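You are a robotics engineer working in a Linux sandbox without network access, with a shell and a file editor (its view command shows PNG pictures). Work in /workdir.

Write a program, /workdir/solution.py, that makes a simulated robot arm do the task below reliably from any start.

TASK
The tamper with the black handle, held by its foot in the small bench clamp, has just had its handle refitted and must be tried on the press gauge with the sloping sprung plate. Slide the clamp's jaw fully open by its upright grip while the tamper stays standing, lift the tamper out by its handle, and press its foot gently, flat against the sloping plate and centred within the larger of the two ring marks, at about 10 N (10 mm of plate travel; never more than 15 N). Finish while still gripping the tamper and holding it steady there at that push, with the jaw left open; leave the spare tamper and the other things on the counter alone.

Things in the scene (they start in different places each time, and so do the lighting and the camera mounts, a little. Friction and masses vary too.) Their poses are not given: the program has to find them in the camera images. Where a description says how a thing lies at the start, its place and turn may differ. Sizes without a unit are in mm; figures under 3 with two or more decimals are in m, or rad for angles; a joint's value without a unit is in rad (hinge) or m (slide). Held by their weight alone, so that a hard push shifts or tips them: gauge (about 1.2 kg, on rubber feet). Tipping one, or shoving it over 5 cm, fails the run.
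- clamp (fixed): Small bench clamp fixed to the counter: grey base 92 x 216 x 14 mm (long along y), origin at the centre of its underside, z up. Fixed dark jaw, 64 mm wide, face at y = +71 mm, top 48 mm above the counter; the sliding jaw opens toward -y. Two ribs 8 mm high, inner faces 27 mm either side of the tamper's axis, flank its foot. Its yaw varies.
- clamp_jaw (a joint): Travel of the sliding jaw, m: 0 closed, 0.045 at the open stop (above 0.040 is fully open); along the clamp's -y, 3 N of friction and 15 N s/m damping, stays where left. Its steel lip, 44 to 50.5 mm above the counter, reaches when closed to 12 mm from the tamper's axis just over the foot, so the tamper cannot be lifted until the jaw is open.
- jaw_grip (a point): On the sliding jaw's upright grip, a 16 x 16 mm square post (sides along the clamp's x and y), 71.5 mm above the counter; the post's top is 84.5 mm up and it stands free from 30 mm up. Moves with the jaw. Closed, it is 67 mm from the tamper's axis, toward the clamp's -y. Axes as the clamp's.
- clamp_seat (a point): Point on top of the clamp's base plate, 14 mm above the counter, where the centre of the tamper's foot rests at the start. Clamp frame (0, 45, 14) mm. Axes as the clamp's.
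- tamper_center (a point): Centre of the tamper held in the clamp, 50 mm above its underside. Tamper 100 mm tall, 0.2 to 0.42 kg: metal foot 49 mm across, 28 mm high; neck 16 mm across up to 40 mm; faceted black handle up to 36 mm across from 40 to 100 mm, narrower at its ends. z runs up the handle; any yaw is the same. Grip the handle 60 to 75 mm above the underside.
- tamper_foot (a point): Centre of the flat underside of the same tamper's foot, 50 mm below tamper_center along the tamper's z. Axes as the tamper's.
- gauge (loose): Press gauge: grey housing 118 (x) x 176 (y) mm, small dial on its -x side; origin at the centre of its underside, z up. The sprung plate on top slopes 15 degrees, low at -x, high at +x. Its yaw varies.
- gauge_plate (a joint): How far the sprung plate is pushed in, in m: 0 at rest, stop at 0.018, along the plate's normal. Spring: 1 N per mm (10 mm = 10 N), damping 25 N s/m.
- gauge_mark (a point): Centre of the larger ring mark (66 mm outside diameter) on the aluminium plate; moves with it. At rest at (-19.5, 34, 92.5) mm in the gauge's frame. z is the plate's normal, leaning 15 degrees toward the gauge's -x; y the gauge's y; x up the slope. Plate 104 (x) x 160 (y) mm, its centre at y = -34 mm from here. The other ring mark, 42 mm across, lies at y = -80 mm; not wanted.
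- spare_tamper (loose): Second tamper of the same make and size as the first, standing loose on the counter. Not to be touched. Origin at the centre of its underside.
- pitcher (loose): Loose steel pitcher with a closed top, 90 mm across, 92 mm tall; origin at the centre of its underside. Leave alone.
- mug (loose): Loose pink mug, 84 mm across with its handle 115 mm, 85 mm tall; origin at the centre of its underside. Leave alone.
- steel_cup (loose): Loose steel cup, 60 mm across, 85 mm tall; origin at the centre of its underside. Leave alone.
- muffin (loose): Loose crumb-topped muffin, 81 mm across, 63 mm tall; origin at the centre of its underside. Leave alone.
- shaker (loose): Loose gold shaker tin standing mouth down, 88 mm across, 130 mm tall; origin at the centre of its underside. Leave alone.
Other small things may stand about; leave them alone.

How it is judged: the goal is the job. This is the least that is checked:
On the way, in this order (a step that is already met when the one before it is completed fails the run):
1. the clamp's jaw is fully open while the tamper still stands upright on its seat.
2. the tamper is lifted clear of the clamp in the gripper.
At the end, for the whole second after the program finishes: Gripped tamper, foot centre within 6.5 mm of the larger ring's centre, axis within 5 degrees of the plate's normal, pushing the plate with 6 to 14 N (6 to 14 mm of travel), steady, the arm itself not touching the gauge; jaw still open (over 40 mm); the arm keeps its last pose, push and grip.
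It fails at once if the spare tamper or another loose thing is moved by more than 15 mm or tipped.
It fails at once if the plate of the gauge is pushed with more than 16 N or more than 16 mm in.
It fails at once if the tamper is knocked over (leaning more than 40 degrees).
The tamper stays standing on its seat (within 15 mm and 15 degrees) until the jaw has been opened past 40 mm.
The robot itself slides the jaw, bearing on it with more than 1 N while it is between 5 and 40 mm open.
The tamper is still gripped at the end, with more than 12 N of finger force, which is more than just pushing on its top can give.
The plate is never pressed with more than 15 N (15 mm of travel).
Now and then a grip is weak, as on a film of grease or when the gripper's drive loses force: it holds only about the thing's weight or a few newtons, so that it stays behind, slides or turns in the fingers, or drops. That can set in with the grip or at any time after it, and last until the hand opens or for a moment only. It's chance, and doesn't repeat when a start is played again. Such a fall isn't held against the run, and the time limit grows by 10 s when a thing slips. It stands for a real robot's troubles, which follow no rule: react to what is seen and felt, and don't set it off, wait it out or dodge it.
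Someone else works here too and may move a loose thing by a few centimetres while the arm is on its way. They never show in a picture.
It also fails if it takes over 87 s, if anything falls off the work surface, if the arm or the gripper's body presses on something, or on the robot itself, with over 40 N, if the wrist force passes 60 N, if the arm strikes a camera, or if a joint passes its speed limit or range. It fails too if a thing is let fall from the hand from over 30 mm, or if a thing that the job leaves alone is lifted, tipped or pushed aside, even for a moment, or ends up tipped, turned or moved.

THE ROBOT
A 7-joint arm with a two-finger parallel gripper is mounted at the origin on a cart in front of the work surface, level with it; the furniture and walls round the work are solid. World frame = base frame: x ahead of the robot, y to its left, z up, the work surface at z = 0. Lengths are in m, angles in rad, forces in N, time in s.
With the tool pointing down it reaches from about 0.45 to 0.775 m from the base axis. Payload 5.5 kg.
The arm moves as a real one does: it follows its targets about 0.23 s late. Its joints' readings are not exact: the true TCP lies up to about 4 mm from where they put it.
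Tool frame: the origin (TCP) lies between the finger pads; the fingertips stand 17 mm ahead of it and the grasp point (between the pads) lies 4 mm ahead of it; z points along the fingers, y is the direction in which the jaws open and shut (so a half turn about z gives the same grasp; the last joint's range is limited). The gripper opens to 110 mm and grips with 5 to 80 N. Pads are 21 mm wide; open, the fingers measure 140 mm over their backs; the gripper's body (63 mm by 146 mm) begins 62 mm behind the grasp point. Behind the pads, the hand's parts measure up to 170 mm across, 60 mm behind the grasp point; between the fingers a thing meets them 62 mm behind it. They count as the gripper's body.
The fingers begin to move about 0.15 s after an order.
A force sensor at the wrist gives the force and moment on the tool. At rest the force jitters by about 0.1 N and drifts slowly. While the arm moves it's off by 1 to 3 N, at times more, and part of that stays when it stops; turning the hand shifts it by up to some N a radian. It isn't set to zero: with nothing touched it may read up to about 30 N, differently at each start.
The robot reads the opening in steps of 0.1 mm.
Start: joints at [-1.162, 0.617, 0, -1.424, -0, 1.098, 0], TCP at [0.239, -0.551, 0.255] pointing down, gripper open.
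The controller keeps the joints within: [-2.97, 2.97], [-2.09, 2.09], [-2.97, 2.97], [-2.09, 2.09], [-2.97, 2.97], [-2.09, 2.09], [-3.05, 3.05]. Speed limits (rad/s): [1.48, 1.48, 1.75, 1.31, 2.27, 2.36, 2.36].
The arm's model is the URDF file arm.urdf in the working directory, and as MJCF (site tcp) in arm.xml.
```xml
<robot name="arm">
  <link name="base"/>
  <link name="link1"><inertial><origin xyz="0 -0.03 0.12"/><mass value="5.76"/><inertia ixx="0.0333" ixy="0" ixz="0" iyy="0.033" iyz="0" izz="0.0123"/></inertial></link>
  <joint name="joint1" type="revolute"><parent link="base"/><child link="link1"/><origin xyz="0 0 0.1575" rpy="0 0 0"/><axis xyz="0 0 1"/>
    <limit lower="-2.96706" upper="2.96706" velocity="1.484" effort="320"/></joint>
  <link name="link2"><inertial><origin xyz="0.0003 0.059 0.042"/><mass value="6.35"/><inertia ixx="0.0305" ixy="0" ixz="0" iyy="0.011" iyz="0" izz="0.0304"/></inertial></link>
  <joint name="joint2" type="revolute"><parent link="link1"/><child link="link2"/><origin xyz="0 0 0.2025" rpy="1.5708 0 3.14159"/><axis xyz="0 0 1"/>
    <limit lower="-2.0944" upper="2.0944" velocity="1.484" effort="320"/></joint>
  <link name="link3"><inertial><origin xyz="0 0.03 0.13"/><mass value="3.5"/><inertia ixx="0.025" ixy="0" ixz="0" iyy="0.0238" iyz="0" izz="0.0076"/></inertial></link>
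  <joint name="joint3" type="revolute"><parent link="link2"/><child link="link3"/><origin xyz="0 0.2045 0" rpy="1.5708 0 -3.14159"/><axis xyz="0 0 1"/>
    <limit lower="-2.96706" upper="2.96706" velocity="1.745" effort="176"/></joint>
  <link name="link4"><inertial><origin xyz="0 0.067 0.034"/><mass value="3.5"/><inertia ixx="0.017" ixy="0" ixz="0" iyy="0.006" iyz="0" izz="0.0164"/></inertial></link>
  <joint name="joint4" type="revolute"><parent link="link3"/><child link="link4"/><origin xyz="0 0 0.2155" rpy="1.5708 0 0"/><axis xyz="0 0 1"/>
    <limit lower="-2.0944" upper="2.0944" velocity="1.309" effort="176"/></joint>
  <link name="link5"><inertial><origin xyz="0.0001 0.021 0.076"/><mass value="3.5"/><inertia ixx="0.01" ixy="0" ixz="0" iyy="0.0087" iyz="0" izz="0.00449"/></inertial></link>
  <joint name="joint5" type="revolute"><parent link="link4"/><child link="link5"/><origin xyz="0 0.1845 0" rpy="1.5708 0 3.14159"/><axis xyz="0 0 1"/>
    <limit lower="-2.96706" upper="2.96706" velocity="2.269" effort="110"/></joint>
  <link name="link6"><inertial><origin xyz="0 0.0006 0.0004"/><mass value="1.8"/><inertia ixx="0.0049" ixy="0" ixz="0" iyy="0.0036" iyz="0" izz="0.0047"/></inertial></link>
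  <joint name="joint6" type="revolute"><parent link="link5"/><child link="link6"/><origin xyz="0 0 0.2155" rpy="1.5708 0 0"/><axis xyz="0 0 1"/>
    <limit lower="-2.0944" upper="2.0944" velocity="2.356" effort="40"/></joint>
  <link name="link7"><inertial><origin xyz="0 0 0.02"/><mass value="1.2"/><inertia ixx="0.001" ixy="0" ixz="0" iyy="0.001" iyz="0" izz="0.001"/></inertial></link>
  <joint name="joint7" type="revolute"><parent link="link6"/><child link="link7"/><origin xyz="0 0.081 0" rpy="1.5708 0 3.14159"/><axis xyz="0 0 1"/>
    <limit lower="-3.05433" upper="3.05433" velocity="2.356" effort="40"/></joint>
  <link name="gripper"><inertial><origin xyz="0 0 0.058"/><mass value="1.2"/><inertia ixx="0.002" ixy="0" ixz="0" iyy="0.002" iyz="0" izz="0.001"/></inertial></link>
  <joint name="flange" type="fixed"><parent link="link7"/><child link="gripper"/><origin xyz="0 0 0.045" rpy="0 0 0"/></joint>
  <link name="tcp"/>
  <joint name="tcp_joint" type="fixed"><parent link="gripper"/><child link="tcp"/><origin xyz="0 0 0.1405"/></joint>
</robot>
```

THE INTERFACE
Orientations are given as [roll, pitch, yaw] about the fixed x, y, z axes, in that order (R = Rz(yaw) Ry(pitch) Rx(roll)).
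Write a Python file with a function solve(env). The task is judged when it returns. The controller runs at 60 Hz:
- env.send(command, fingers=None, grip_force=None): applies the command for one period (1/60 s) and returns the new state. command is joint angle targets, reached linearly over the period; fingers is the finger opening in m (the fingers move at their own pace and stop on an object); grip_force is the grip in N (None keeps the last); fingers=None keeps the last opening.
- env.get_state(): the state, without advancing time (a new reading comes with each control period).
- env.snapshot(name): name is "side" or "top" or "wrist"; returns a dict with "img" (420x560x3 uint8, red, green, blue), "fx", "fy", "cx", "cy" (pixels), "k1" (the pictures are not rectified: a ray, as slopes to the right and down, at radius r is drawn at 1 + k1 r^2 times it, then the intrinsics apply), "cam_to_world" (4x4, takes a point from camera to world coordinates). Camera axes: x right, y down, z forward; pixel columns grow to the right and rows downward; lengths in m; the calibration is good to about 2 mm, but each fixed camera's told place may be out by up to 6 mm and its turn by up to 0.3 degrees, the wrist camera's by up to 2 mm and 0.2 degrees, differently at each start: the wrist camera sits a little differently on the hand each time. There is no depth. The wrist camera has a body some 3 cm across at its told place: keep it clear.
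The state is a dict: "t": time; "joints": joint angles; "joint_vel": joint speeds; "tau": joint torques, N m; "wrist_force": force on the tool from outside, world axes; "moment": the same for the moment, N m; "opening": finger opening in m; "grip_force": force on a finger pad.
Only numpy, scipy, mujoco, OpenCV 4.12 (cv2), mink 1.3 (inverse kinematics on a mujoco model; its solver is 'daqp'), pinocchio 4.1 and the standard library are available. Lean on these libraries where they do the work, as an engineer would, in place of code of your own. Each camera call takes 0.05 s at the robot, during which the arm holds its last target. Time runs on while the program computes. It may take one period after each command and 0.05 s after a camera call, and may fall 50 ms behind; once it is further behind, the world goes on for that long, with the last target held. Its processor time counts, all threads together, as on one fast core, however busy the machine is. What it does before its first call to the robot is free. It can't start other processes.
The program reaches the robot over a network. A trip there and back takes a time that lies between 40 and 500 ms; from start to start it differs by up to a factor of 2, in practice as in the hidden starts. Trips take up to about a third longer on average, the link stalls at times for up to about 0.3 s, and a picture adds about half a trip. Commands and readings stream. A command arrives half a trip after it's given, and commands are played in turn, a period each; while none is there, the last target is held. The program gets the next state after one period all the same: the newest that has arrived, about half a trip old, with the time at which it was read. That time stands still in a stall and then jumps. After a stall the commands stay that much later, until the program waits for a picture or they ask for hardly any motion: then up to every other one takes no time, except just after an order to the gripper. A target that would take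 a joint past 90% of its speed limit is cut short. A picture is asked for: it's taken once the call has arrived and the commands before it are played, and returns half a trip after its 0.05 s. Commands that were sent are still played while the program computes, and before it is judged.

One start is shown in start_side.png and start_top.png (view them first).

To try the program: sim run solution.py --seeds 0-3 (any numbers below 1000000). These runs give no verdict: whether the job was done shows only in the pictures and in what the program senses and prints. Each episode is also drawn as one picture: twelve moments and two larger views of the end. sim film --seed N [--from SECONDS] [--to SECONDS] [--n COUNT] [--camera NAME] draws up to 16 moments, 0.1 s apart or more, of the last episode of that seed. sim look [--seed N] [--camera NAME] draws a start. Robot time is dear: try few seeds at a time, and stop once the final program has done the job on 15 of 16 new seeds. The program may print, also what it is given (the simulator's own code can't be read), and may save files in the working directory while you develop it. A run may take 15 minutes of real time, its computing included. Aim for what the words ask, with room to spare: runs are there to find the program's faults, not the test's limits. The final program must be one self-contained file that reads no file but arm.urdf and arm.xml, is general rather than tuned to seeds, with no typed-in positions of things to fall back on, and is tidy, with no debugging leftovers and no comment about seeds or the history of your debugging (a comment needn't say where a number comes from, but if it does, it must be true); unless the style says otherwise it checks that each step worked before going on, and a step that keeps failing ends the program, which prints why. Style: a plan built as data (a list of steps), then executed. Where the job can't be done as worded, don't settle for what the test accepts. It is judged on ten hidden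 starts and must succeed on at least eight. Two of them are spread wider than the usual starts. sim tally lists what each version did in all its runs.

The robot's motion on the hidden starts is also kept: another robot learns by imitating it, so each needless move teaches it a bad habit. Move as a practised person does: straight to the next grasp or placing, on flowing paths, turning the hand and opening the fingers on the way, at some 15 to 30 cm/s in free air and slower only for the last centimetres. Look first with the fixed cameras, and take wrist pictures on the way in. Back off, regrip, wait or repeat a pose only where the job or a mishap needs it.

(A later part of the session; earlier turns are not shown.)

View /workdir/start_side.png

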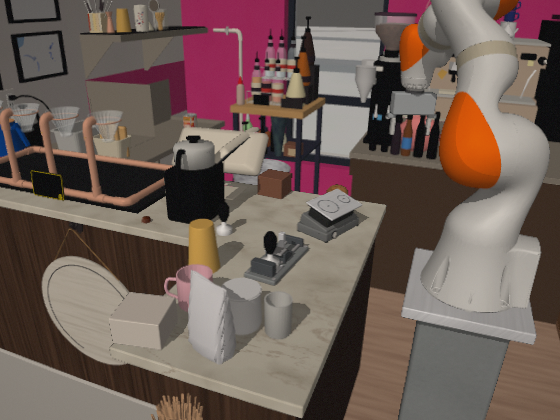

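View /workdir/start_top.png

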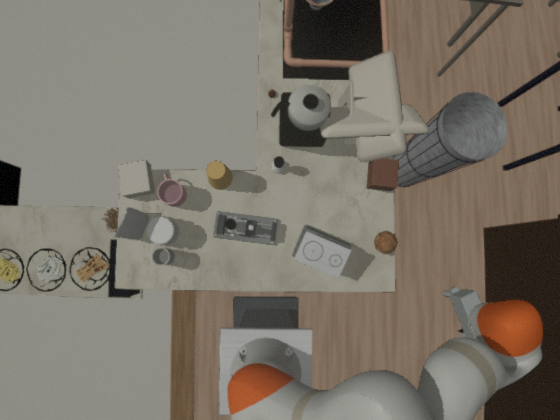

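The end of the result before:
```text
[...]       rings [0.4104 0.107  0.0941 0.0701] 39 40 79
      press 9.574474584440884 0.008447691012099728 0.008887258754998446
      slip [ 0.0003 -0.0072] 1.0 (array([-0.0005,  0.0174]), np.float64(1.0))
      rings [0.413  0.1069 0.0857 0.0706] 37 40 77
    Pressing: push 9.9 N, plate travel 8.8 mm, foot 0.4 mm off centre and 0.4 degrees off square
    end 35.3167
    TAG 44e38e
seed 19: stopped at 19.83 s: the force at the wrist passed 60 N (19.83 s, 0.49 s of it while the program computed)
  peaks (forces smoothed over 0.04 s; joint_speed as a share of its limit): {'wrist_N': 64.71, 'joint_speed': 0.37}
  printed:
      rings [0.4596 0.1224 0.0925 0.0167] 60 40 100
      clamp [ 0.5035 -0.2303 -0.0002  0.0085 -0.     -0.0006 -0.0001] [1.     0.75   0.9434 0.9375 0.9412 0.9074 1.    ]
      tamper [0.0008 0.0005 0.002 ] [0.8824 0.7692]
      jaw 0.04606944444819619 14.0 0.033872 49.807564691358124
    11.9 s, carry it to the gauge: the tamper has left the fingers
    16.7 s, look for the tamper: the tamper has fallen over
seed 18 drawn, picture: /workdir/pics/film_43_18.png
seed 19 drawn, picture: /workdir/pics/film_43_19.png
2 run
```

```bash
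cd /workdir; grep cand last.txt | tail -14
```

View /workdir/pics/film_43_19.png

```text
      cand [ 0.525 -0.191  0.07  -0.    -0.   ] [0.413  0.3448]
      cand [ 0.5262 -0.1898  0.0827  0.     -0.    ] [0.3958 0.3793]
      cand [ 0.5158 -0.1947  0.0333  1.5599  1.8292] [0.6    0.4259]
      cand [ 0.5164 -0.1885  0.0354  4.6637  2.1445] [0.8846 0.5357]
      cand [ 0.5123 -0.1891  0.012   4.7714  1.9052] [0.7843 0.3333]
      cand [ 0.5159 -0.1942  0.0255  1.7377  1.6751] [0.6727 0.2642]
      cand [ 0.5159 -0.1897  0.0329  4.546   1.8657] [0.6111 0.1667]
      cand [ 0.5274 -0.1928  0.0676 -0.      0.    ] [0.4468 0.2812]
      cand [ 0.5275 -0.1909  0.0733 -0.      0.    ] [0.3542 0.2812]
      cand [ 0.5171 -0.1944  0.0385  1.6128  2.0754] [0.7091 0.2759]
      cand [ 0.5167 -0.1882  0.0367  4.6604  2.1444] [0.8679 0.4717]
      cand [ 0.515  -0.1938  0.0202  1.7535  1.1652] [0.6415 0.4286]
      cand [ 0.5157 -0.1861  0.0333  4.9298  1.3026] [0.8364 0.375 ]
      cand [ 0.5205 -0.1866  0.0502  4.5617  2.1144] [0.7143 0.1228]
```

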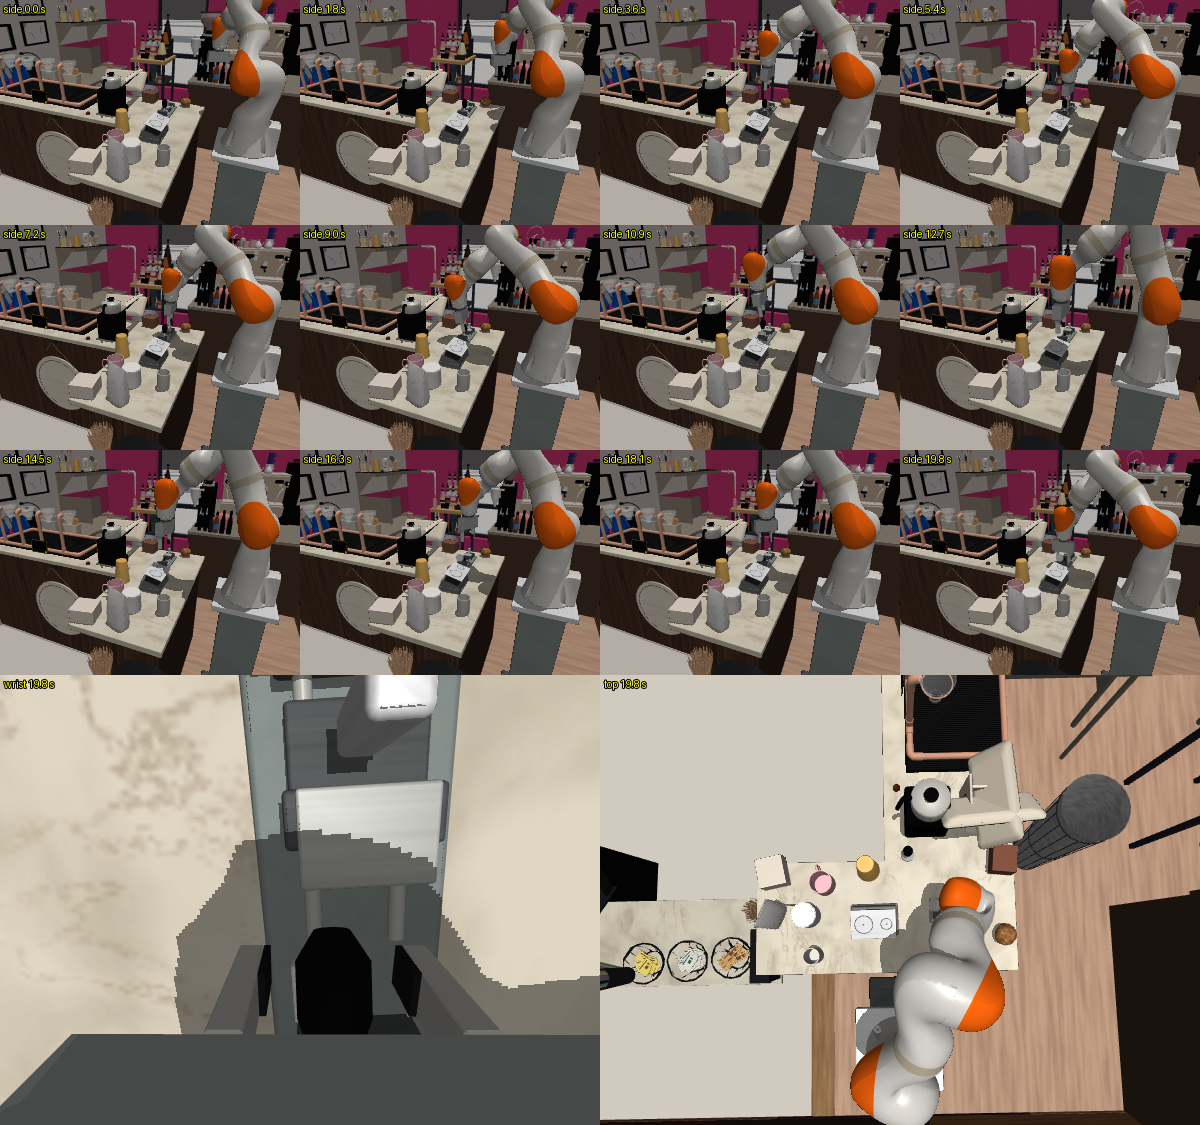

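```bash
cd /workdir; python - <<'E'
from ed import *
import ed,re
rep("        centre[2] = max(centre[2], self.clamp[2] + 0.020)\n","""        floor = RIB_TOP if lies_over(centre, self.fixtures()[0]) else 0.0
        centre[2] = max(centre[2], self.clamp[2] + floor + 0.018)  # keeps the fingertips off it
""")
rep("JAW_STOP = 0.045\n","JAW_STOP, RIB_TOP = 0.045, 0.022\n")
ed.s=re.sub(r"(?m)^ *print\('  .*\n","",ed.s)
save()
E
(echo "MODE='drop';DROP=85;POSTF=0"; cat inj.txt) > x.txt; ./go.sh 19 x.txt; awk 'length>120{print FILENAME": "FNR}' solution.py; cat solution.py | head -440
```

```bash
cd /workdir; tail -n +441 solution.py
```

```text
seed 19: ran (36.53 s, 0.2 s of it while the program computed)
  peaks (forces smoothed over 0.04 s; joint_speed as a share of its limit): {'wrist_N': 15.13, 'joint_speed': 0.36}
  printed:
    12.2 s, carry it to the gauge: the tamper has left the fingers
    17.6 s, look for the tamper: the tamper is not to be seen
    21.8 s, look for the tamper: the tamper is not to be seen
    26.2 s, look for the tamper: the tamper is not to be seen
    30.6 s, look for the tamper: the tamper is not to be seen
    34.9 s, look for the tamper: the tamper is not to be seen
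    Giving up: 'look for the tamper' failed 5 times.
    end 34.9333
    TAG 93f0d1
seed 19 drawn, picture: /workdir/pics/film_44_19.png
1 run
solution.py: 140
solution.py: 414
solution.py: 464
"""Open the bench clamp, lift the tamper out and press it on the gauge's sloping plate.

The overhead camera finds the clamp and the gauge; the wrist camera measures them again from close by.
The hand grips the tamper leaning away from the robot, so that it is near upright, and within the
elbow's range, once the tamper is tilted to the plate. The steps are listed in PLAN at the end.
"""
import contextlib
import itertools
from collections import Counter, deque, namedtuple

import cv2
import mink
import mujoco
import numpy as np
from scipy.optimize import least_squares
from scipy.spatial.transform import Rotation

cv2.setNumThreads(1)

MM = 1e-3
RATE = 60
UP = np.array([0.0, 0.0, 1.0])


class Mishap(Exception):
    """A step did not work; resume names the step to go on with, if it is not the same one."""

    def __init__(self, why, resume=None):
        super().__init__(why)
        self.resume = resume


# ---------------------------------------------------------------- geometry

def frame(position=(0, 0, 0), turn=(0, 0, 0)):
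    """4x4 pose from a position and a rotation vector."""
    pose = np.eye(4)
    pose[:3, :3] = cv2.Rodrigues(np.array(turn, float))[0]
    pose[:3, 3] = position
    return pose


def place(pose, points):
    return np.asarray(points) @ pose[:3, :3].T + pose[:3, 3]


def raised(pose, height):
    return frame(UP * height) @ pose


def at_height(pose, height):
    return raised(pose, height - pose[2, 3])


def spun(points, yaws):
    """One copy of the points for each yaw."""
    return points @ Rotation.from_rotvec(np.outer(yaws, -UP)).as_matrix()


def angle_between(a, b):
    return np.arccos(np.clip(a @ b, -1, 1))


def lies_over(point, corners):
    hull = cv2.convexHull(corners[:, :2].astype(np.float32))
    return cv2.pointPolygonTest(hull, tuple(point[:2]), True) > -0.01


def block(x, y, z, bevel=0.0):
    """Corner points of a bevelled box given by its extents in mm."""
    middle, half = np.mean([x, y, z], 1), np.ptp([x, y, z], 1) / 2
    signs = np.array(list(itertools.product((-1, 1), repeat=3)))
    return MM * np.vstack([middle + signs * (half - bevel * (1 - axis)) for axis in np.eye(3)])


def lathe(profile, count=24):
    """Points of a turned shape given as (height, radius) pairs in mm."""
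    a = np.linspace(0, 2 * np.pi, count, endpoint=False)
    return MM * np.vstack([np.c_[r * np.cos(a), r * np.sin(a), np.full(count, z)] for z, r in profile])


# ---------------------------------------------------------------- shapes of the things, each in its own frame

DARK, BRIGHT, EITHER = 1, -1, 0  # how a part looks against what lies behind it

HANDLE = lathe([(40, 8.2), (60.5, 16.5), (84.5, 17.6), (100, 9)])
FOOT = lathe([(0, 24.5), (18, 24.8), (28, 10)])
GRIP_HEIGHT, WIDEST_HEIGHT = 0.070, 0.0845  # on the handle, above the tamper's underside
TAMPER_SHADES = [DARK, EITHER]

SEAT = MM * np.array([0, 45, 14])
POST = MM * np.array([0, -22, 73])
JAW_STOP, RIB_TOP = 0.045, 0.022
JAW_PARTS = [block((-8, 8), (-30, -14), (30, 84.5), 1.5),
             block((-25, 25), (-3, 33), (44, 50.5), 0.5),
             block((-28, 28), (-33, 19), (14, 31), 1.5)]
FIXED_PARTS = [block((-32, 32), (71, 94.5), (14, 48), 1.5),
               block((-32, 32), (-102, -90), (14, 35), 1.5),
               block((-46, 46), (-108, 108), (0, 14), 3)]
CLAMP_SHADES = [DARK, BRIGHT, EITHER, DARK, DARK, DARK, DARK]

SLOPE = np.radians(15)
MARK_HEIGHT = 0.0925
PLATE_RATE = 1000.0  # N/m
LARGE_RING, SMALL_RING = lathe([(0, 32.0)], 60), lathe([(0, 20.0)], 40)
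SMALL_RING_CENTRE = MM * np.array([0, -80, 0])
RINGS = np.vstack([LARGE_RING, SMALL_RING + SMALL_RING_CENTRE])
RING_OUTWARD = np.vstack([lathe([(0, 1 / MM)], 60), lathe([(0, 1 / MM)], 40)])

GAUGE_BODY = block((-55, 85), (-125, 55), (-92.5, 15))  # round the larger ring, in level axes

WORK_AREA = ((0.28, 0.82), (-0.50, 0.50))


def level_pose(x):
    """Pose from (x, y, z, yaw)."""
    return frame(x[:3], UP * x[3])


def plate_pose(x):
    """Pose of the larger ring from its (x, y, z, yaw)."""
    return level_pose(x) @ frame(turn=(0, -SLOPE, 0))


def clamp_parts(x):
    """The clamp and the tamper's handle, from (x, y, z, yaw, jaw travel, the tamper's x and y on its seat)."""
    pose, handle = level_pose(x), HANDLE + SEAT + [x[5], x[6], 0]
    return [place(pose, p) for p in [handle] + [p - [0, x[4], 0] for p in JAW_PARTS] + FIXED_PARTS]


def tamper_parts(pose):
    return [place(pose, HANDLE), place(pose, FOOT)]


def hand_parts(pose, opening, fingers):
    """What hides the scene from the wrist camera: the hand's body, the pads and, if asked for, the fingers."""
    half = opening / 2 / MM
    pieces = [(-1, 4, -11)] + [(3, 17, -60)] * fingers
    return [place(pose, block((-12, 12), (side * (half + inner), side * (half + outer)), (top, 18)))
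            for side in (-1, 1) for inner, outer, top in pieces] + [place(pose, block((-31.5, 31.5), (-85, 85), (-85, -69)))]


# ---------------------------------------------------------------- vision

def sample(image, uv, outside=0):
    return cv2.remap(image, uv.astype(np.float32), None, cv2.INTER_LINEAR, borderValue=outside)


class View:
    """A calibrated picture in log brightness, where an edge is as strong in shadow as in light."""

    def __init__(self, shot):
        self.pose, self.k1 = shot["cam_to_world"], shot["k1"]
        self.focal = np.array([shot["fx"], shot["fy"]])
        self.centre = np.array([shot["cx"], shot["cy"]])
        grey = cv2.cvtColor(shot["img"], cv2.COLOR_RGB2GRAY).astype(np.float32)
        self.tone = np.log(cv2.GaussianBlur(grey, (0, 0), 0.6) + 25)
        self.hidden = np.ones(grey.shape, np.uint8)
        self.hidden[4:-4, 4:-4] = 0

    def project(self, points):
        local = (points - self.pose[:3, 3]) @ self.pose[:3, :3]
        ray = local[..., :2] / np.maximum(local[..., 2:], 0.01)
        r2 = np.minimum(ray[..., :1] ** 2 + ray[..., 1:] ** 2, 2.0)
        return ray * (1 + self.k1 * r2) * self.focal + self.centre

    def cover(self, parts, mask=None):
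        """Mark the pixels behind convex parts as hidden."""
        mask = self.hidden if mask is None else mask
        for points in parts:
            hull = cv2.convexHull(np.round(self.project(points)).astype(np.int32))
            cv2.fillConvexPoly(mask, hull, 1)
            cv2.polylines(mask, [hull], True, 1, 4)

    def chart(self, image, area, height, cell):
        """The image redrawn on a level plane, and the world point of each cell."""
        x, y = np.meshgrid(*(np.arange(low, high, cell) for low, high in area), indexing="ij")
        points = np.dstack([x, y, np.full_like(x, height)])
        return sample(image, self.project(points), float(image.mean())), points


class Outline:
    """Sample points along the visible silhouettes of convex parts, listed front to back."""

    def __init__(self, view, parts, shades, spacing=3.0):
        mask, rows, first = view.hidden.copy(), [], 0
        for index, points in enumerate(parts):
            uv = view.project(points)
            hull = cv2.convexHull(uv.astype(np.float32), returnPoints=False).ravel()
            after = np.roll(hull, -1)
            side = uv[after] - uv[hull]
            length = np.linalg.norm(side, axis=1) + 1e-9
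            ends = np.cumsum(length)
            along = np.arange(0, ends[-1], spacing)
            k = np.searchsorted(ends, along)
            blend = (1 - (ends[k] - along) / length[k])[:, None]
            seen = sample(mask, (uv[hull[k]] + blend * side[k])[None], 1)[0] == 0
            k, blend = k[seen], blend[seen]
            normal = side[k][:, ::-1] * [1, -1] / length[k, None]
            rows.append((first + hull[k], first + after[k], blend, normal, np.full(len(k), index)))
            view.cover([points], mask)
            first += len(points)
        self.a, self.b, self.blend, self.normal, self.part = (np.concatenate(c) for c in zip(*rows))
        self.view, self.shade = view, np.array(shades)[self.part]

    def pixels(self, parts):
        cloud = np.vstack(parts)
        return self.view.project(cloud[self.a] * (1 - self.blend) + cloud[self.b] * self.blend)

    def contrast(self, uv, width=1.0):
        """Edge strength across the outline, for rows of trial pixels."""
        step = sample(self.view.tone, uv + width * self.normal) - sample(self.view.tone, uv - width * self.normal)
        return np.where(self.shade == EITHER, abs(step), step * self.shade)


def edge_score(view, parts, shades, width=2.0):
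    """How well the parts' silhouettes lie on edges; the first part counts double."""
    outline = Outline(view, parts, shades, 4.0)
    if len(outline.part) < 10:
        return -1.0
    contrast = np.clip(outline.contrast(outline.pixels(parts)[None], width)[0], -0.1, 0.6)
    return np.average(contrast, weights=1 + (outline.part == 0))


def best_trial(view, model, shades, trials, width=2.0):
    """Of the trial parameters, those whose silhouettes lie on the strongest edges."""
    outline = Outline(view, model(np.mean(trials, 0)), shades, 5.0)
    contrast = outline.contrast(np.array([outline.pixels(model(x)) for x in trials]), width)
    return np.array(trials[np.clip(contrast, -0.1, 0.3).sum(1).argmax()])


def strongest(response, offsets):
    """Sub-pixel offset and height of the peak in each column, near ones preferred."""
    k = np.argmax(response[1:-1] * (1 - 0.5 * (offsets[1:-1, None] / offsets[-1]) ** 2), 0) + 1
    a, b, c = (response[k + d, np.arange(len(k))] for d in (-1, 0, 1))
    shift = np.clip(0.5 * (a - c) / np.minimum(a - 2 * b + c, -1e-6), -1, 1)
    return offsets[k] + shift * (offsets[1] - offsets[0]), b


def robust_fit(misses, weight, x, guess, spread, scale):
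    """Minimise the pixel misses, with a loose pull toward the guess."""
    return least_squares(lambda p: np.r_[misses(p) * weight, 0.5 * (p - guess) / spread], x,
                         loss="cauchy", f_scale=scale, x_scale=spread, max_nfev=6).x


def fit_parts(view, model, shades, guess, spread, reaches):
    """Fit model(x) -> convex parts to the picture's edges. Returns x and the share of each outline found."""
    x = guess = np.array(guess, float)
    for reach in reaches:
        parts = model(x)
        outline = Outline(view, parts, shades)
        if len(outline.part) < 10:
            return x, np.zeros(len(parts))
        uv, offsets = outline.pixels(parts), np.arange(-reach, reach + 0.1, 0.5)
        shift, strength = strongest(outline.contrast(uv + offsets[:, None, None] * outline.normal), offsets)
        weight = np.clip((strength - 0.04) / 0.15, 0, 1)

        def misses(p):
            return ((outline.pixels(model(p)) - uv) * outline.normal).sum(1) - shift
        x = robust_fit(misses, weight, x, guess, np.array(spread), reach / 4)
    found = np.bincount(outline.part, (abs(misses(x)) < 1.5) & (weight > 0.2), len(parts))
    return x, found / np.maximum(np.bincount(outline.part, minlength=len(parts)), 1)


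def peaks(score, points, count, least=0.0):
    rows, cols = np.nonzero(score >= np.maximum(cv2.dilate(score, np.ones((9, 9))), least))
    best = np.argsort(-score[rows, cols])[:count]
    return points[rows[best], cols[best]]


def dark_spots(view, height, count):
    """Places where something like the black handle shows at the given height in the overhead picture."""
    tone, points = view.chart(view.tone, WORK_AREA, height, 0.003)
    return peaks(cv2.GaussianBlur(tone, (0, 0), 9) - cv2.GaussianBlur(tone, (0, 0), 3), points, count, 0.15)


def find_clamp(view):
    """Search the overhead picture for the base's outline round a black handle."""
    yaws = np.radians(np.arange(-180, 180, 3))
    seat = SEAT * [1, 1, 0]

    def rim(margin):
        sides = [(s * (0.046 + margin), y, 0.012) for s in (-1, 1) for y in np.linspace(-0.1, 0.1, 20)]
        ends = [(x, s * (0.108 + margin), 0.012) for s in (-1, 1) for x in np.linspace(-0.04, 0.04, 9)]
        return spun(np.array(sides + ends) - seat, yaws)
    inner, outer, trials = rim(-0.006), rim(0.006), []
    for spot in dark_spots(view, 0.095, 12) * [1, 1, 0]:
        contrast = sample(view.tone, view.project(spot + outer)) - sample(view.tone, view.project(spot + inner))
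        score = np.clip(contrast, -0.2, 0.2).mean(1)
        yaw = yaws[score.argmax()]
        trials.append((score.max(), [*(spot - place(frame(turn=UP * yaw), seat)), yaw, 0, 0, 0]))
    spread = (0.01, 0.01, 1e-4, 0.1, 1e-4, 1e-4, 1e-4)
    x, found = fit_parts(view, clamp_parts, CLAMP_SHADES, max(trials)[1], spread, (3, 2))
    if min(found[0], found[-1]) < 0.6:
        raise Mishap("no clamp with a tamper in it is to be seen")
    return x


def jaw_travel(view, clamp):
    """How far the jaw is open, on a clamp whose pose is known."""
    def model(x):
        return clamp_parts([*clamp[:4], x[0], *clamp[5:]])[:4]
    scores = []
    for travel in np.arange(0, JAW_STOP + MM, 1.5 * MM):
        outline = Outline(view, model([travel]), CLAMP_SHADES, 4.0)
        contrast = outline.contrast(outline.pixels(model([travel]))[None], 1.5)[0]
        scores.append((np.clip(contrast, -0.1, 0.3)[outline.part > 0].mean(), travel))
    return fit_parts(view, model, CLAMP_SHADES, [max(scores)[1]], [0.005], (3,))[0][0]


def measure_clamp(view, guess):
    """Refine the clamp's pose in a wrist picture."""
    steps = np.arange(-18, 19, 3) * MM
    trials = [guess + [dx, dy, 0, 0, 0, 0, 0] for dx in steps for dy in steps]
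    x, found = fit_parts(view, clamp_parts, CLAMP_SHADES, best_trial(view, clamp_parts, CLAMP_SHADES, trials, 3.0),
                         (0.01, 0.01, 0.003, 0.05, 0.002, 0.002, 0.002), (6, 3, 2))
    if found[0] < 0.6 or found[-1] < 0.5:
        raise Mishap("the clamp with its tamper does not show in the wrist picture")
    return x


def find_rings(view, area, yaws, line, give):
    """Search for the two ring marks, drawn under `line` pixels wide, and fit the larger one's (x, y, z, yaw)."""
    kernel = cv2.getStructuringElement(cv2.MORPH_RECT, (2 * line + 1,) * 2)
    lines = np.minimum(cv2.morphologyEx(view.tone, cv2.MORPH_BLACKHAT, kernel), 0.15) * (view.hidden == 0)
    cell = 0.0025
    flat, points = view.chart(lines, area, MARK_HEIGHT, cell)
    lines = cv2.GaussianBlur(lines, (0, 0), line / 3)
    middle, eye, trials = points.mean((0, 1)), view.pose[:3, 3], []
    shapes = [spun(place(plate_pose(np.zeros(4)), RINGS + d * RING_OUTWARD), yaws) for d in (0, 0.007, -0.007)]
    for ring, centre in ((LARGE_RING, np.zeros(3)), (SMALL_RING, SMALL_RING_CENTRE)):
        rays = place(plate_pose([*middle, np.mean(yaws)]), ring) - eye
        drawn = eye + rays * (MARK_HEIGHT - eye[2]) / rays[:, 2:] - middle
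        stamp = np.zeros((45, 45), np.float32)
        cv2.polylines(stamp, [np.round(16 * (drawn[:, 1::-1] / cell + 22)).astype(np.int32)], True, 1, shift=4)
        stamp = cv2.GaussianBlur(stamp, (0, 0), 0.6) - cv2.GaussianBlur(stamp, (0, 0), 2.0)
        for spot in peaks(cv2.filter2D(flat, -1, stamp), points, 3):
            origins = spot - spun(centre[None], yaws)
            on, outside, inside = (sample(lines, view.project(origins + shape)) for shape in shapes)
            score = (on - (outside + inside) / 2).mean(1)
            trials.append((score.max(), [*origins[score.argmax(), 0], yaws[score.argmax()]]))
    return fit_rings(view, max(trials)[1], line, give)


def fit_rings(view, guess, line, give):
    """Fit the larger ring's (x, y, z, yaw) to the drawn lines; give is how uncertain the height is."""
    x = guess = np.array(guess)
    for reach in (2 * line, line, 2):
        uv = view.project(place(plate_pose(x), RINGS))
        normal = view.project(place(plate_pose(x), RINGS + MM * RING_OUTWARD)) - uv
        normal /= np.linalg.norm(normal, axis=1, keepdims=True)
        offsets = np.arange(-reach, reach + 0.1, 0.5)
        on, outside, inside = (sample(view.tone, uv + (offsets + d)[:, None, None] * normal) for d in (0, line, -line))
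        shift, strength = strongest(np.minimum(outside, inside) - on, offsets)
        visible = sample(view.hidden, uv[None], 1)[0] == 0
        weight = np.clip((strength - 0.02) / 0.08, 0, 1) * visible

        def misses(p):
            return ((view.project(place(plate_pose(p), RINGS)) - uv) * normal).sum(1) - shift
        x = robust_fit(misses, weight, x, guess, np.array([0.01, 0.01, give, 0.1]), reach / 4)
    large, small = (ring.sum() for ring in np.split((abs(misses(x)) < 1) & (weight > 0.2), [len(LARGE_RING)]))
    if min(large, small) < 8 or large + small < max(30, 0.65 * visible.sum()):
        raise Mishap("the gauge's ring marks are not to be seen")
    return x


def measure_tamper(view, guess):
    """Refine the place of a tamper whose axis is known. Returns its pose and the share of its outlines found."""
    x, found = fit_parts(view, lambda p: tamper_parts(guess @ frame(p)), TAMPER_SHADES,
                         np.zeros(3), (0.001, 0.002, 0.0007), (8, 4, 2))
    return guess @ frame(x), found


def slipped(pose, slip):
    """A gripped tamper's pose after (slide along its axis, turn between the pads)."""
    return pose @ frame(UP * GRIP_HEIGHT, (0, slip[1], 0)) @ frame(UP * (slip[0] - GRIP_HEIGHT))


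def fit_handle_slip(view, expected):
    """The small slip that best explains the handle's outline, and the share of the outline found."""
    slip, found = fit_parts(view, lambda x: tamper_parts(slipped(expected, x))[:1], TAMPER_SHADES,
                            (0, 0), (0.001, 0.015), (4, 2))
    return slip, found[0]


def measure_slip(view, expected, reference):
    """How the gripped tamper has slid and turned. reference is what fit_handle_slip gave when it was gripped."""
    slip, found = fit_handle_slip(view, expected)
    if is_small(slip - reference[0]) and found > 0.7 * reference[1]:
        return slip - reference[0]

    def model(x):
        return tamper_parts(slipped(expected, x))
    trials = sorted(itertools.product(np.arange(-27, 25, 3) * MM, np.radians(np.arange(-28, 29, 4))),
                    key=lambda x: -edge_score(view, model(x), TAMPER_SHADES))
    fits = [fit_parts(view, model, TAMPER_SHADES, guess, (0.002, 0.04), (5, 2)) for guess in [slip] + trials[:4]]
    slip, found = max(fits, key=lambda fit: fit[1] @ (2, 1))
    return slip if found[0] > 0.75 else np.array([-0.010, 0.0])  # when in doubt, take it to hang low


def is_small(slip):
    return abs(slip[0]) < 2.5 * MM and abs(slip[1]) < np.radians(2.5)


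def tipped(centre, bearing, tilt):
    """Pose of a tamper from its handle's centre and the way it leans; its y axis is level."""
    return frame(centre, UP * bearing) @ frame(turn=(0, tilt, 0)) @ frame(-UP * GRIP_HEIGHT)


def handle_blobs(view):
    """World places of the dark egg shapes in a picture, each at the distance where it is as wide as the handle."""
    places = []
    for level in np.log(25 + np.array([10, 16, 24, 36, 52])):
        dark = cv2.morphologyEx(((view.tone < level) & (view.hidden == 0)).astype(np.uint8), cv2.MORPH_OPEN, np.ones((5, 5)))
        for contour in cv2.findContours(dark, cv2.RETR_EXTERNAL, cv2.CHAIN_APPROX_NONE)[0]:
            if len(contour) < 50:
                continue
            centre, axes, _ = cv2.fitEllipse(contour)
            if max(axes) < 2.3 * min(axes) and abs(cv2.contourArea(contour) / (np.pi / 4 * np.prod(axes)) - 1) < 0.06:
                slopes = (centre - view.centre) / view.focal
                ray = np.r_[slopes / (1 + view.k1 * slopes @ slopes), 1]
                point = place(view.pose, ray * view.focal[0] * 0.0335 / min(axes))
                if -0.03 < point[2] < 0.13 and all(np.linalg.norm(point - seen) > 0.03 for seen in places):
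                    places.append(point)
    return places


def find_tamper(view, floors, allowed):
    """Search a wrist picture for the tamper, standing on one of the floors (heights) or fallen over."""
    def model(x):
        return tamper_parts(tipped(x[:3], *x[3:]))

    def above_counter(x):
        return np.vstack(model(x))[:, 2].min() > floors[0] - 0.012
    eye, fits = view.pose[:3, 3], []
    for blob in filter(allowed, handle_blobs(view)):
        def at(height):
            return eye + (blob - eye) * (height - eye[2]) / (blob[2] - eye[2])
        fallen = [[*at(max(blob[2], floors[0] + 0.018)), bearing, tilt]
                  for bearing in np.radians(np.arange(0, 360, 15)) for tilt in np.radians((20, 45, 70, 95))]
```

```text
        fallen = sorted(filter(above_counter, fallen), key=lambda x: -edge_score(view, model(x), TAMPER_SHADES, 3.0))
        starts = [([*at(floor + GRIP_HEIGHT), 0, 0], (0.01, 0.01, 0.001, 1e-4, 1e-4), True) for floor in floors]
        starts += [(x, (0.01, 0.01, 0.008, 0.3, 0.2), False) for x in fallen[:5]]
        for guess, spread, standing in starts:
            x, found = fit_parts(view, model, TAMPER_SHADES, guess, spread, (8, 4, 2))
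            if found[0] > 0.8 and (standing or found[1] > 0.15) and above_counter(x) and allowed(x[:3]):
                fits.append((found @ (2, 1) + 0.2 * standing, list(x)))
    if not fits:
        raise Mishap("the tamper is not to be seen")
    x = max(fits)[1]
    return tipped(x[:3], *x[3:])


def find_free_spot(view, obstacles, near, least_radius):
    """A bare patch of counter within easy reach, in the overhead picture and clear of the known obstacles."""
    cell = 0.004
    tone, points = view.chart(view.tone, WORK_AREA, 0.0, cell)
    bare = (cv2.morphologyEx(tone, cv2.MORPH_GRADIENT, np.ones((3, 3))) < 0.09).astype(np.uint8)
    for corners in obstacles:
        cells = (corners[:, 1::-1] - points[0, 0, 1::-1]) / cell
        cv2.fillConvexPoly(bare, cv2.convexHull(cells.astype(np.int32)), 0)
    room = cv2.distanceTransform(bare, cv2.DIST_L2, 5) * cell
    radius = np.hypot(points[..., 0], points[..., 1])
    usable = (radius > least_radius) & (radius < 0.62) & (points[..., 0] > 0.38) & (abs(points[..., 1]) < 0.3) & (room > 0.05)
    if not usable.any():
        raise Mishap("there is no free place on the counter to stand the tamper")
    behind = points[..., :2] * (1 + 0.06 / radius[..., None])  # where the leaning hand will be
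    hand_room = sample(room, (behind - points[0, 0, :2])[..., ::-1] / cell)
    score = (np.minimum(room, 0.08) + 0.5 * np.minimum(hand_room, 0.08)
             - 0.08 * np.linalg.norm(points[..., :2] - near[:2], axis=2))
    return points[usable][score[usable].argmax()]


# ---------------------------------------------------------------- the arm

FAST, BRISK, SLOW = 0.28, 0.18, 0.06  # m/s
TURN_RATE = 0.9  # rad/s
SPEED_LIMITS = (1.48, 1.48, 1.75, 1.31, 2.27, 2.36, 2.36)
SHOULDER, WRIST = 0.36 * UP, -0.2665 * UP  # in the base frame, in the tool frame
LEAD = 0.11  # s of the arm's lag that the commands make up for
Leg = namedtuple("Leg", "pose speed fingers swing", defaults=(None, False))


class Arm:
    """Streams tool poses to the robot through a smoothing filter, and keeps its newest state."""

    def __init__(self, env):
        model = mujoco.MjModel.from_xml_path("arm.xml")
        self.planned, self.measured = mink.Configuration(model), mink.Configuration(model)
        self.tool_task = mink.FrameTask("tcp", "site", position_cost=1.0, orientation_cost=0.3)
        self.elbow_up = mink.PostureTask(model, cost=[0, 0, 0.02, 0, 0, 0, 0])
        self.elbow_up.set_target(np.zeros(7))
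        self.limits = [mink.ConfigurationLimit(model, min_distance_from_limits=0.02),
                       mink.VelocityLimit(model, {f"joint{i + 1}": 0.6 * v for i, v in enumerate(SPEED_LIMITS)})]
        window = np.hanning(27) / np.hanning(27).sum()
        self.filter = window - LEAD * RATE * np.diff(window, append=0)
        self.env, self.state = env, env.get_state()
        self.recent = deque([self.state["joints"]] * len(window), len(window))
        self.planned.update(self.state["joints"])
        self.target = self.pose()
        self.mount = np.linalg.inv(self.target) @ env.snapshot("wrist")["cam_to_world"]
        self.idle_force = self.state["wrist_force"]
        self.fingers = self.grip = None

    def pose(self):
        self.measured.update(self.state["joints"])
        return self.measured.get_transform_frame_to_world("tcp", "site").as_matrix()

    def step(self, target):
        """Command one period toward a tool pose."""
        self.target = target
        self.tool_task.set_target(mink.SE3.from_matrix(target))
        tasks = [self.tool_task, self.elbow_up]
        self.planned.integrate_inplace(
            mink.solve_ik(self.planned, tasks, 1 / RATE, "daqp", 1e-6, limits=self.limits), 1 / RATE)
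        self.recent.append(self.planned.q.copy())
        self.state = self.env.send(self.filter @ np.array(self.recent), fingers=self.fingers, grip_force=self.grip)

    def hold(self, seconds, until=lambda: False):
        """Keep the target for a time, or until the condition is met. Returns whether it was."""
        for _ in range(round(seconds * RATE)):
            self.step(self.target)
            if until():
                return True
        return False

    def stop(self):
        """Let the filter run out."""
        self.hold(2.0, lambda: np.ptp(self.recent, axis=0).max() < 2e-4)

    def follow(self, *legs, until=lambda: False):
        """Run through the legs, each straight or, with swing set, curving round the base.

        Breaks off when the condition is met, and returns whether it was.
        """
        for leg in legs:
            start, first, last = self.target, self.target[:3, 3], leg.pose[:3, 3]
            turn = Rotation.from_matrix(start[:3, :3].T @ leg.pose[:3, :3]).as_rotvec()
            count = int(RATE * max(np.linalg.norm(last - first) / leg.speed, np.linalg.norm(turn) / TURN_RATE)) + 2
            line = np.linspace(first, last, count)
            if leg.swing:
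                radius = np.linspace(np.hypot(*first[:2]), np.hypot(*last[:2]), count)
                bearing = np.linspace(np.arctan2(first[1], first[0]), np.arctan2(last[1], last[0]), count)
                line[:, 0], line[:, 1] = radius * np.cos(bearing), radius * np.sin(bearing)
            if leg.fingers is not None:
                self.fingers = leg.fingers
            for index in range(1, count):
                pose = start @ frame(turn=turn * index / (count - 1))
                pose[:3, 3] = line[index]
                self.step(pose)
                if until():
                    return True
        return False

    def move(self, *legs, until=lambda: False):
        """Follow the legs and come to rest."""
        broken_off = self.follow(*legs, until=until)
        self.stop()
        return broken_off

    def squeeze(self, force):
        self.fingers, self.grip = 0.0, force

    def release(self, opening):
        """Open the fingers; they are clear of what they held by the time the arm gets going."""
        self.fingers = opening
        self.hold(0.1)

    def look(self, fingers=True):
        """A wrist picture with the hand masked out, and the tool pose it was taken at."""
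        view = View(self.env.snapshot("wrist"))
        self.state = self.env.get_state()
        hand = view.pose @ np.linalg.inv(self.mount)
        view.cover(hand_parts(hand, self.state["opening"], fingers))
        return view, hand


def grasp_pose(height, lean=0.0):
    """Tool pose that grips a point on a frame's z axis from above, the wrist leaning toward its x."""
    return frame(UP * height, (0, np.pi + lean, 0)) @ frame(-UP * 0.004)


def vantage(point, height):
    """Upright tool pose from which the wrist camera has a place on the counter in view."""
    bearing, radius = np.arctan2(point[1], point[0]), np.clip(np.hypot(*point[:2]) - 0.02, 0.41, 0.62)
    return frame(turn=UP * bearing) @ frame((radius, 0, height)) @ grasp_pose(0)


def elbow_room(hand):
    """How much nearer the wrist could come to the shoulder before the elbow is fully bent."""
    return np.linalg.norm(place(hand, WRIST) - SHOULDER) - 0.420


def facing_out(yaw, position):
    """The yaw or its half turn, whichever points away from the base."""
    bearing = np.arctan2(position[1], position[0])
    return bearing + (yaw - bearing + np.pi / 2) % np.pi - np.pi / 2


# ---------------------------------------------------------------- the job

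LIGHT_GRIP, POST_GRIP, HANDLE_GRIP = 6.0, 10.0, 50.0  # N
POST_WIDTH, POST_OPENING, HANDLE_OPENING = 0.016, 0.040, 0.062
PUSH = 10.0  # N
HOVER = 0.040  # of the foot over the plate
CARRY_HEIGHT = 0.140  # of the foot over the counter


class Job:
    """What is known about the scene, and the steps that act on it."""

    def __init__(self, env):
        self.env, self.arm = env, Arm(env)
        self.overhead = None  # the overhead picture of the start
        self.clamp = None  # parameters of clamp_parts
        self.gauge = None  # (x, y, z, yaw) of the larger ring
        self.others = None  # places of the other dark things, the spare tamper among them
        self.tamper = None  # its pose when it is not gripped
        self.held = None  # its pose in the hand when it is
        self.firm = False  # whether it has kept that pose since it was gripped
        self.no_slip = None  # the slip fit's reading at the moment of gripping
        self.width = None  # finger opening on the handle
        self.unloaded = None  # wrist force with the tamper hanging free over the plate
        self.jaw_seen_open = False

    def survey(self):
        self.overhead = view = View(self.env.snapshot("top"))
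        self.clamp = find_clamp(view)
        self.gauge = find_rings(view, WORK_AREA, np.radians(np.arange(-180, 180, 4)), 2, 1e-4)
        self.others = [spot for spot in dark_spots(view, 0.07, 20)
                       if not any(lies_over(spot, corners) for corners in self.fixtures())]

    def fixtures(self):
        """Corner points of the clamp's base and of the gauge."""
        return [clamp_parts(self.clamp)[-1], place(level_pose(self.gauge), GAUGE_BODY)]

    # The jaw

    def on_clamp(self, point):
        return frame(place(level_pose(self.clamp), point), UP * facing_out(self.clamp[3], self.clamp))

    def post_pose(self, travel):
        return self.on_clamp(POST - [0, travel, 0]) @ grasp_pose(0)

    def approach_clamp(self):
        arm, over = self.arm, raised(self.post_pose(self.clamp[4]), 0.105)
        backing_off = arm.target[2, 3] < over[2, 3] - 0.02
        if backing_off:
            arm.release(max(POST_OPENING, arm.state["opening"] + 0.012))
            arm.follow(Leg(at_height(arm.target, over[2, 3]), BRISK))
        arm.move(Leg(over, FAST, POST_OPENING, swing=True))
        view, _ = arm.look()
        if backing_off:
            self.clamp[4] = jaw_travel(view, self.clamp)
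        clamp = measure_clamp(view, self.clamp)
        self.gauge[:2] += clamp[:2] - self.clamp[:2]  # the overhead camera's error is much the same at both
        self.clamp = clamp
        self.tamper = self.on_clamp(SEAT + [*self.clamp[5:], 0])

    def grip_post(self):
        arm, pose = self.arm, self.post_pose(self.clamp[4])
        arm.move(Leg(raised(pose, 0.050), BRISK), Leg(raised(pose, 0.012), BRISK), Leg(pose, SLOW))
        arm.squeeze(POST_GRIP)
        if not arm.hold(1.5, lambda: arm.state["opening"] < POST_WIDTH + 0.008):
            raise Mishap("the fingers did not close on the post")

    def slide_jaw(self):
        arm = self.arm

        def let_go():
            return abs(arm.state["opening"] - POST_WIDTH) > 0.009

        def travel():
            hand = place(np.linalg.inv(level_pose(self.clamp)), arm.pose()[:3, 3])
            return POST[1] - hand[1] - abs(arm.state["opening"] - POST_WIDTH) / 2
        arm.move(Leg(self.post_pose(JAW_STOP + MM), SLOW), until=let_go)
        if let_go() or not arm.hold(1.0, lambda: travel() > JAW_STOP - 3 * MM and not let_go()):
            self.clamp[4] = np.clip(travel(), 0, JAW_STOP)
            raise Mishap("the jaw did not follow the hand")
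        self.clamp[4] = JAW_STOP
        arm.release(POST_OPENING)

    # The tamper

    def choose_lean(self):
        """The least lean that leaves the elbow room here and at the gauge, even if that is moved a little."""
        for degrees in range(12, 41):
            grasp = grasp_pose(GRIP_HEIGHT, np.radians(degrees))
            at_gauge = elbow_room(plate_pose(self.gauge) @ frame(-UP * PUSH / PLATE_RATE) @ grasp)
            if at_gauge > (0.030 if degrees < 24 else 0.003) and elbow_room(self.tamper @ grasp) > 0.003:
                return np.radians(degrees)
        raise Mishap("the gauge or the tamper is too near the robot")

    def come_down_to(self, pose, clearance):
        """Go up and over to a grasp, and come straight down on it."""
        arm, above = self.arm, raised(pose, clearance)

        def bumped():
            over_it = np.linalg.norm(arm.pose()[:2, 3] - pose[:2, 3]) < 0.03
            return over_it and np.linalg.norm(arm.state["wrist_force"] - arm.idle_force) > 15
        arm.follow(Leg(at_height(arm.target, max(above[2, 3], arm.target[2, 3])), BRISK),
                   Leg(above, BRISK, HANDLE_OPENING))
        if arm.move(Leg(raised(pose, 0.012), BRISK), Leg(pose, SLOW), until=bumped):
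            raise Mishap("the hand met something on the way down")

    def reach_tamper(self):
        self.come_down_to(self.tamper @ grasp_pose(GRIP_HEIGHT, self.choose_lean()), 0.066)

    def grip_tamper(self):
        arm = self.arm
        arm.squeeze(HANDLE_GRIP)
        arm.hold(0.4)
        view, hand = arm.look(fingers=False)
        self.tamper, found = measure_tamper(view, self.tamper)
        self.held, self.firm = np.linalg.inv(hand) @ self.tamper, True
        self.no_slip = fit_handle_slip(view, self.tamper)
        if not self.jaw_seen_open:
            view.cover(hand_parts(hand, arm.state["opening"], True))
            self.clamp[4] = jaw_travel(view, self.clamp)
            if self.clamp[4] < 0.041:
                raise Mishap("the jaw is not fully open", "approach the clamp")
            self.jaw_seen_open = True
        arm.hold(0.6, lambda: arm.state["opening"] < 0.038 and not self.grip_is_weak())
        self.width = arm.state["opening"]
        if not 0.030 < self.width < 0.038 or found[0] < 0.5:
            raise Mishap("the handle is not between the pads")
        if self.grip_is_weak():
            arm.fingers = HANDLE_OPENING
            arm.hold(1.0, lambda: arm.state["opening"] > self.width + 0.010)
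            raise Mishap("the grip on the handle is weak", "grip the tamper")

    def grip_is_weak(self):
        return self.arm.state["grip_force"] < HANDLE_GRIP / 2

    def losing_tamper(self):
        return self.arm.state["opening"] < self.width - 0.003 or self.grip_is_weak()

    def check_in_hand(self):
        if self.arm.state["opening"] < 0.014:
            raise Mishap("the tamper has left the fingers", "look for the tamper")

    def look_at_grip(self):
        """Note any slip of the tamper. Returns the wrist picture with it masked out, and its pose in the world."""
        view, hand = self.arm.look(fingers=False)
        self.check_in_hand()
        slip = measure_slip(view, hand @ self.held, self.no_slip)
        self.held = slipped(self.held, slip)
        self.firm &= is_small(slip) and not self.losing_tamper()
        view.cover(hand_parts(hand, self.arm.state["opening"], True) + tamper_parts(hand @ self.held))
        return view, hand @ self.held

    def at_carry_height(self):
        foot = (self.arm.target @ self.held)[2, 3]
        return raised(self.arm.target, max(CARRY_HEIGHT - foot, 0))

    def over_plate(self, height):
        """Tool pose that holds the foot square over the larger ring."""
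        return plate_pose(self.gauge) @ frame(UP * height) @ np.linalg.inv(self.held)

    def carry(self):
        arm, lifted = self.arm, self.at_carry_height()
        unseated = at_height(arm.target, min(arm.target[2, 3] + 0.012, lifted[2, 3]))
        if arm.move(Leg(unseated, SLOW), Leg(lifted, BRISK), Leg(self.over_plate(HOVER + 0.010), FAST, swing=True),
                    Leg(self.over_plate(HOVER), BRISK), until=self.losing_tamper):
            self.look_at_grip()
            if self.firm:
                raise Mishap("the grip gave for a moment", "carry it to the gauge")
            raise Mishap("the tamper is slipping in the fingers")

    # The gauge

    def aim(self):
        view, _ = self.look_at_grip()
        area = [(c - 0.11, c + 0.11) for c in self.gauge[:2]]
        self.gauge = find_rings(view, area, self.gauge[3] + np.radians(np.arange(-30, 31, 2)), 4, 0.003)
        if not self.firm:
            raise Mishap("the tamper has slipped in the fingers", "set the tamper down")
        if elbow_room(self.over_plate(-PUSH / PLATE_RATE)) < -0.003:
            raise Mishap("the gauge is now too near for this grip", "set the tamper down")

    def push(self):
        return (self.arm.state["wrist_force"] - self.unloaded) @ plate_pose(self.gauge)[:3, 2]

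    def depth(self):
        """How far the foot is below the plate's resting face, going by the joints."""
        return -place(np.linalg.inv(plate_pose(self.gauge)), (self.arm.pose() @ self.held)[:3, 3])[2]

    def press(self):
        """Bring the foot down, then steer to the depth at which the spring gives the wanted push."""
        arm, readings = self.arm, []
        arm.follow(Leg(self.over_plate(0.020), 0.12), Leg(self.over_plate(0.002), SLOW),
                   until=lambda: readings.append(arm.state["wrist_force"]))
        self.unloaded = np.median(readings[:15], axis=0)
        depth, steady = -0.002, 0
        for elapsed in np.arange(0, 5, 1 / RATE):
            push = self.push()
            goal = self.depth() + (PUSH - push) / PLATE_RATE if push > 2 else 0.002 + 0.005 * elapsed
            depth += np.clip(0.2 * (min(goal, 0.016) - depth), -0.025 / RATE, 0.025 / RATE)
            arm.step(self.over_plate(-depth))
            steady = steady + 1 if abs(push - PUSH) < 0.8 else 0
            if steady > 6:
                return
            if self.depth() - push / PLATE_RATE > 0.0065 or self.losing_tamper():
                break
        arm.stop()
        self.look_at_grip()
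        if self.firm:
            raise Mishap("the push did not build up as it should")
        raise Mishap("the tamper slides in the fingers under the push", "set the tamper down")

    def confirm(self):
        view, tamper = self.look_at_grip()
        if not self.firm:
            raise Mishap("the tamper has slipped in the fingers", "set the tamper down")
        rest = plate_pose(self.gauge)
        ring = plate_pose(fit_rings(view, [*place(rest, -UP * PUSH / PLATE_RATE), self.gauge[3]], 4, 0.004))
        off_centre = np.linalg.norm(place(np.linalg.inv(ring), tamper[:3, 3])[:2])
        tilt = np.degrees(angle_between(ring[:3, 2], tamper[:3, 2]))
        travel = (rest[:3, 3] - ring[:3, 3]) @ rest[:3, 2]
        self.arm.stop()
        report = (f"push {self.push():.1f} N, plate travel {travel / MM:.1f} mm, "
                  f"foot {off_centre / MM:.1f} mm off centre and {tilt:.1f} degrees off square")
        if off_centre > 3.5 * MM or tilt > 3 or abs(self.push() - PUSH) > 2 or abs(travel * PLATE_RATE - PUSH) > 3:
            raise Mishap(report)
        print("Pressing:", report)

    # Putting mishaps right

    def lift_off(self):
        self.arm.move(Leg(self.over_plate(HOVER), 0.12))

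    def back_off(self):
        self.arm.move(Leg(self.over_plate(HOVER + 0.05), BRISK))

    def set_down(self):
        """Stand the tamper on a bare patch of counter to grip it afresh; it would slide off the plate."""
        arm = self.arm
        wrist = place(np.linalg.inv(self.held), WRIST)
        spot = find_free_spot(self.overhead, self.fixtures(), arm.target[:3, 3], max(0.46, 0.435 - wrist[0]))
        spot = spot + UP * self.clamp[2]
        pose = frame(spot, UP * np.arctan2(spot[1], spot[0])) @ np.linalg.inv(self.held)
        arm.follow(Leg(self.at_carry_height(), 0.12), Leg(raised(pose, CARRY_HEIGHT), BRISK, swing=True),
                   Leg(raised(pose, 0.018), BRISK), until=self.check_in_hand)
        arm.stop()
        arm.squeeze(POST_GRIP)  # light enough to slide in the pads if the foot lands early
        arm.move(Leg(pose, SLOW / 2))

    def could_be_tamper(self, point):
        """Whether a dark thing there is on the counter, and neither the gauge nor something left alone."""
        return (all(low - 0.03 < c < high for c, (low, high) in zip(point, WORK_AREA))
                and not lies_over(point, self.fixtures()[1])
                and all(np.linalg.norm(point[:2] - other[:2]) > 0.04 for other in self.others))

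    def look_for_tamper(self):
        """Look from here, else over where it last stood, else from high up; then from close by if need be."""
        arm, floors = self.arm, self.clamp[2] + np.array([0, SEAT[2]])

        def find_from(pose):
            arm.move(Leg(at_height(arm.target, max(arm.target[2, 3], min(pose[2, 3], 0.2))), BRISK), Leg(pose, BRISK))
            return find_tamper(arm.look()[0], floors, self.could_be_tamper)
        arm.release(0.09 if arm.target[2, 3] > 0.17 else HANDLE_OPENING)
        arm.hold(1.0, lambda: arm.state["opening"] > 0.05)
        for pose in (at_height(arm.target, max(arm.target[2, 3], 0.17)), vantage(self.tamper[:3, 3], 0.2)):
            with contextlib.suppress(Mishap):
                tamper = find_from(pose)
                break
        else:
            tamper = find_from(vantage((self.clamp[:2] + self.gauge[:2]) / 2, 0.32))
        if tamper[2, 2] < 0.99 or np.linalg.norm(tamper[:3, 3] - arm.target[:3, 3]) > 0.25:
            handle = place(tamper, UP * GRIP_HEIGHT)
            tamper = find_from(vantage(handle, 0.19))
            if np.linalg.norm(place(tamper, UP * GRIP_HEIGHT) - handle) > 0.04:
                raise Mishap("two looks at the tamper do not agree")
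        self.tamper = tamper
        if tamper[2, 2] < 0.99:
            raise Mishap("the tamper has fallen over", "pick up the fallen tamper")
        self.tamper = frame(tamper[:3, 3], UP * np.arctan2(tamper[1, 3], tamper[0, 3]))

    def clears_gauge(self, hand):
        points = np.vstack(hand_parts(hand @ frame(UP * 0.011), HANDLE_OPENING, True))
        return not any(lies_over(point, self.fixtures()[1]) for point in points[points[:, 2] < 0.10])

    def pick_up_fallen(self):
        """Lift it by the handle in a light grip, so that its heavy foot swings down under the hand."""
        arm, axis = self.arm, self.tamper[:3, 2]
        centre = place(self.tamper, UP * (WIDEST_HEIGHT - 0.004))
        floor = RIB_TOP if lies_over(centre, self.fixtures()[0]) else 0.0
        centre[2] = max(centre[2], self.clamp[2] + floor + 0.018)  # keeps the fingertips off it
        level = frame(centre, UP * facing_out(np.arctan2(axis[1], axis[0]), centre))
        grasps = [level @ grasp_pose(0, np.radians(lean)) for lean in sorted(range(-35, 36, 5), key=abs)]
        pose = next((grasp for grasp in grasps if elbow_room(grasp) > 0.003 and self.clears_gauge(grasp)), None)
        if pose is None:
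            raise Mishap("the tamper lies where the hand cannot get at it")
        self.come_down_to(pose, 0.12)
        arm.squeeze(LIGHT_GRIP)
        arm.hold(1.5, lambda: arm.state["grip_force"] > LIGHT_GRIP / 2)
        arm.move(Leg(raised(pose, 0.085), SLOW))
        arm.squeeze(HANDLE_GRIP)
        arm.hold(0.3)
        self.check_in_hand()
        self.held = np.linalg.inv(pose) @ level @ frame(-UP * (WIDEST_HEIGHT + 0.003))


# Each step names the one that follows it, and the one to go on with if it fails.
Step = namedtuple("Step", "name action then otherwise")
PLAN = [
    Step("survey the counter", Job.survey, "approach the clamp", "survey the counter"),
    Step("approach the clamp", Job.approach_clamp, "grip the post", "approach the clamp"),
    Step("grip the post", Job.grip_post, "slide the jaw open", "approach the clamp"),
    Step("slide the jaw open", Job.slide_jaw, "reach for the tamper", "approach the clamp"),
    Step("reach for the tamper", Job.reach_tamper, "grip the tamper", "look for the tamper"),
    Step("grip the tamper", Job.grip_tamper, "carry it to the gauge", "look for the tamper"),
    Step("carry it to the gauge", Job.carry, "aim at the ring", "set the tamper down"),
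    Step("aim at the ring", Job.aim, "press", "back off for a better view"),
    Step("press", Job.press, "confirm the press", "lift off the plate"),
    Step("confirm the press", Job.confirm, None, "lift off the plate"),
    # Reached only after a mishap:
    Step("lift off the plate", Job.lift_off, "aim at the ring", "lift off the plate"),
    Step("back off for a better view", Job.back_off, "aim at the ring", "back off for a better view"),
    Step("set the tamper down", Job.set_down, "look for the tamper", "set the tamper down"),
    Step("look for the tamper", Job.look_for_tamper, "reach for the tamper", "look for the tamper"),
    Step("pick up the fallen tamper", Job.pick_up_fallen, "set the tamper down", "look for the tamper"),
]
TRIES = 5


def solve(env):
    job, steps, failures = Job(env), {step.name: step for step in PLAN}, Counter()
    name = PLAN[0].name
    while name:
        step = steps[name]
        try:
            step.action(job)
            name = step.then
        except Mishap as mishap:
            failures[step.name] += 1
            print(f"{job.arm.state['t']:.1f} s, {step.name}: {mishap}")
            job.arm.stop()
            if failures[step.name] == TRIES:
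                print(f"Giving up: '{step.name}' failed {TRIES} times.")
                return
            name = mishap.resume or step.otherwise
```

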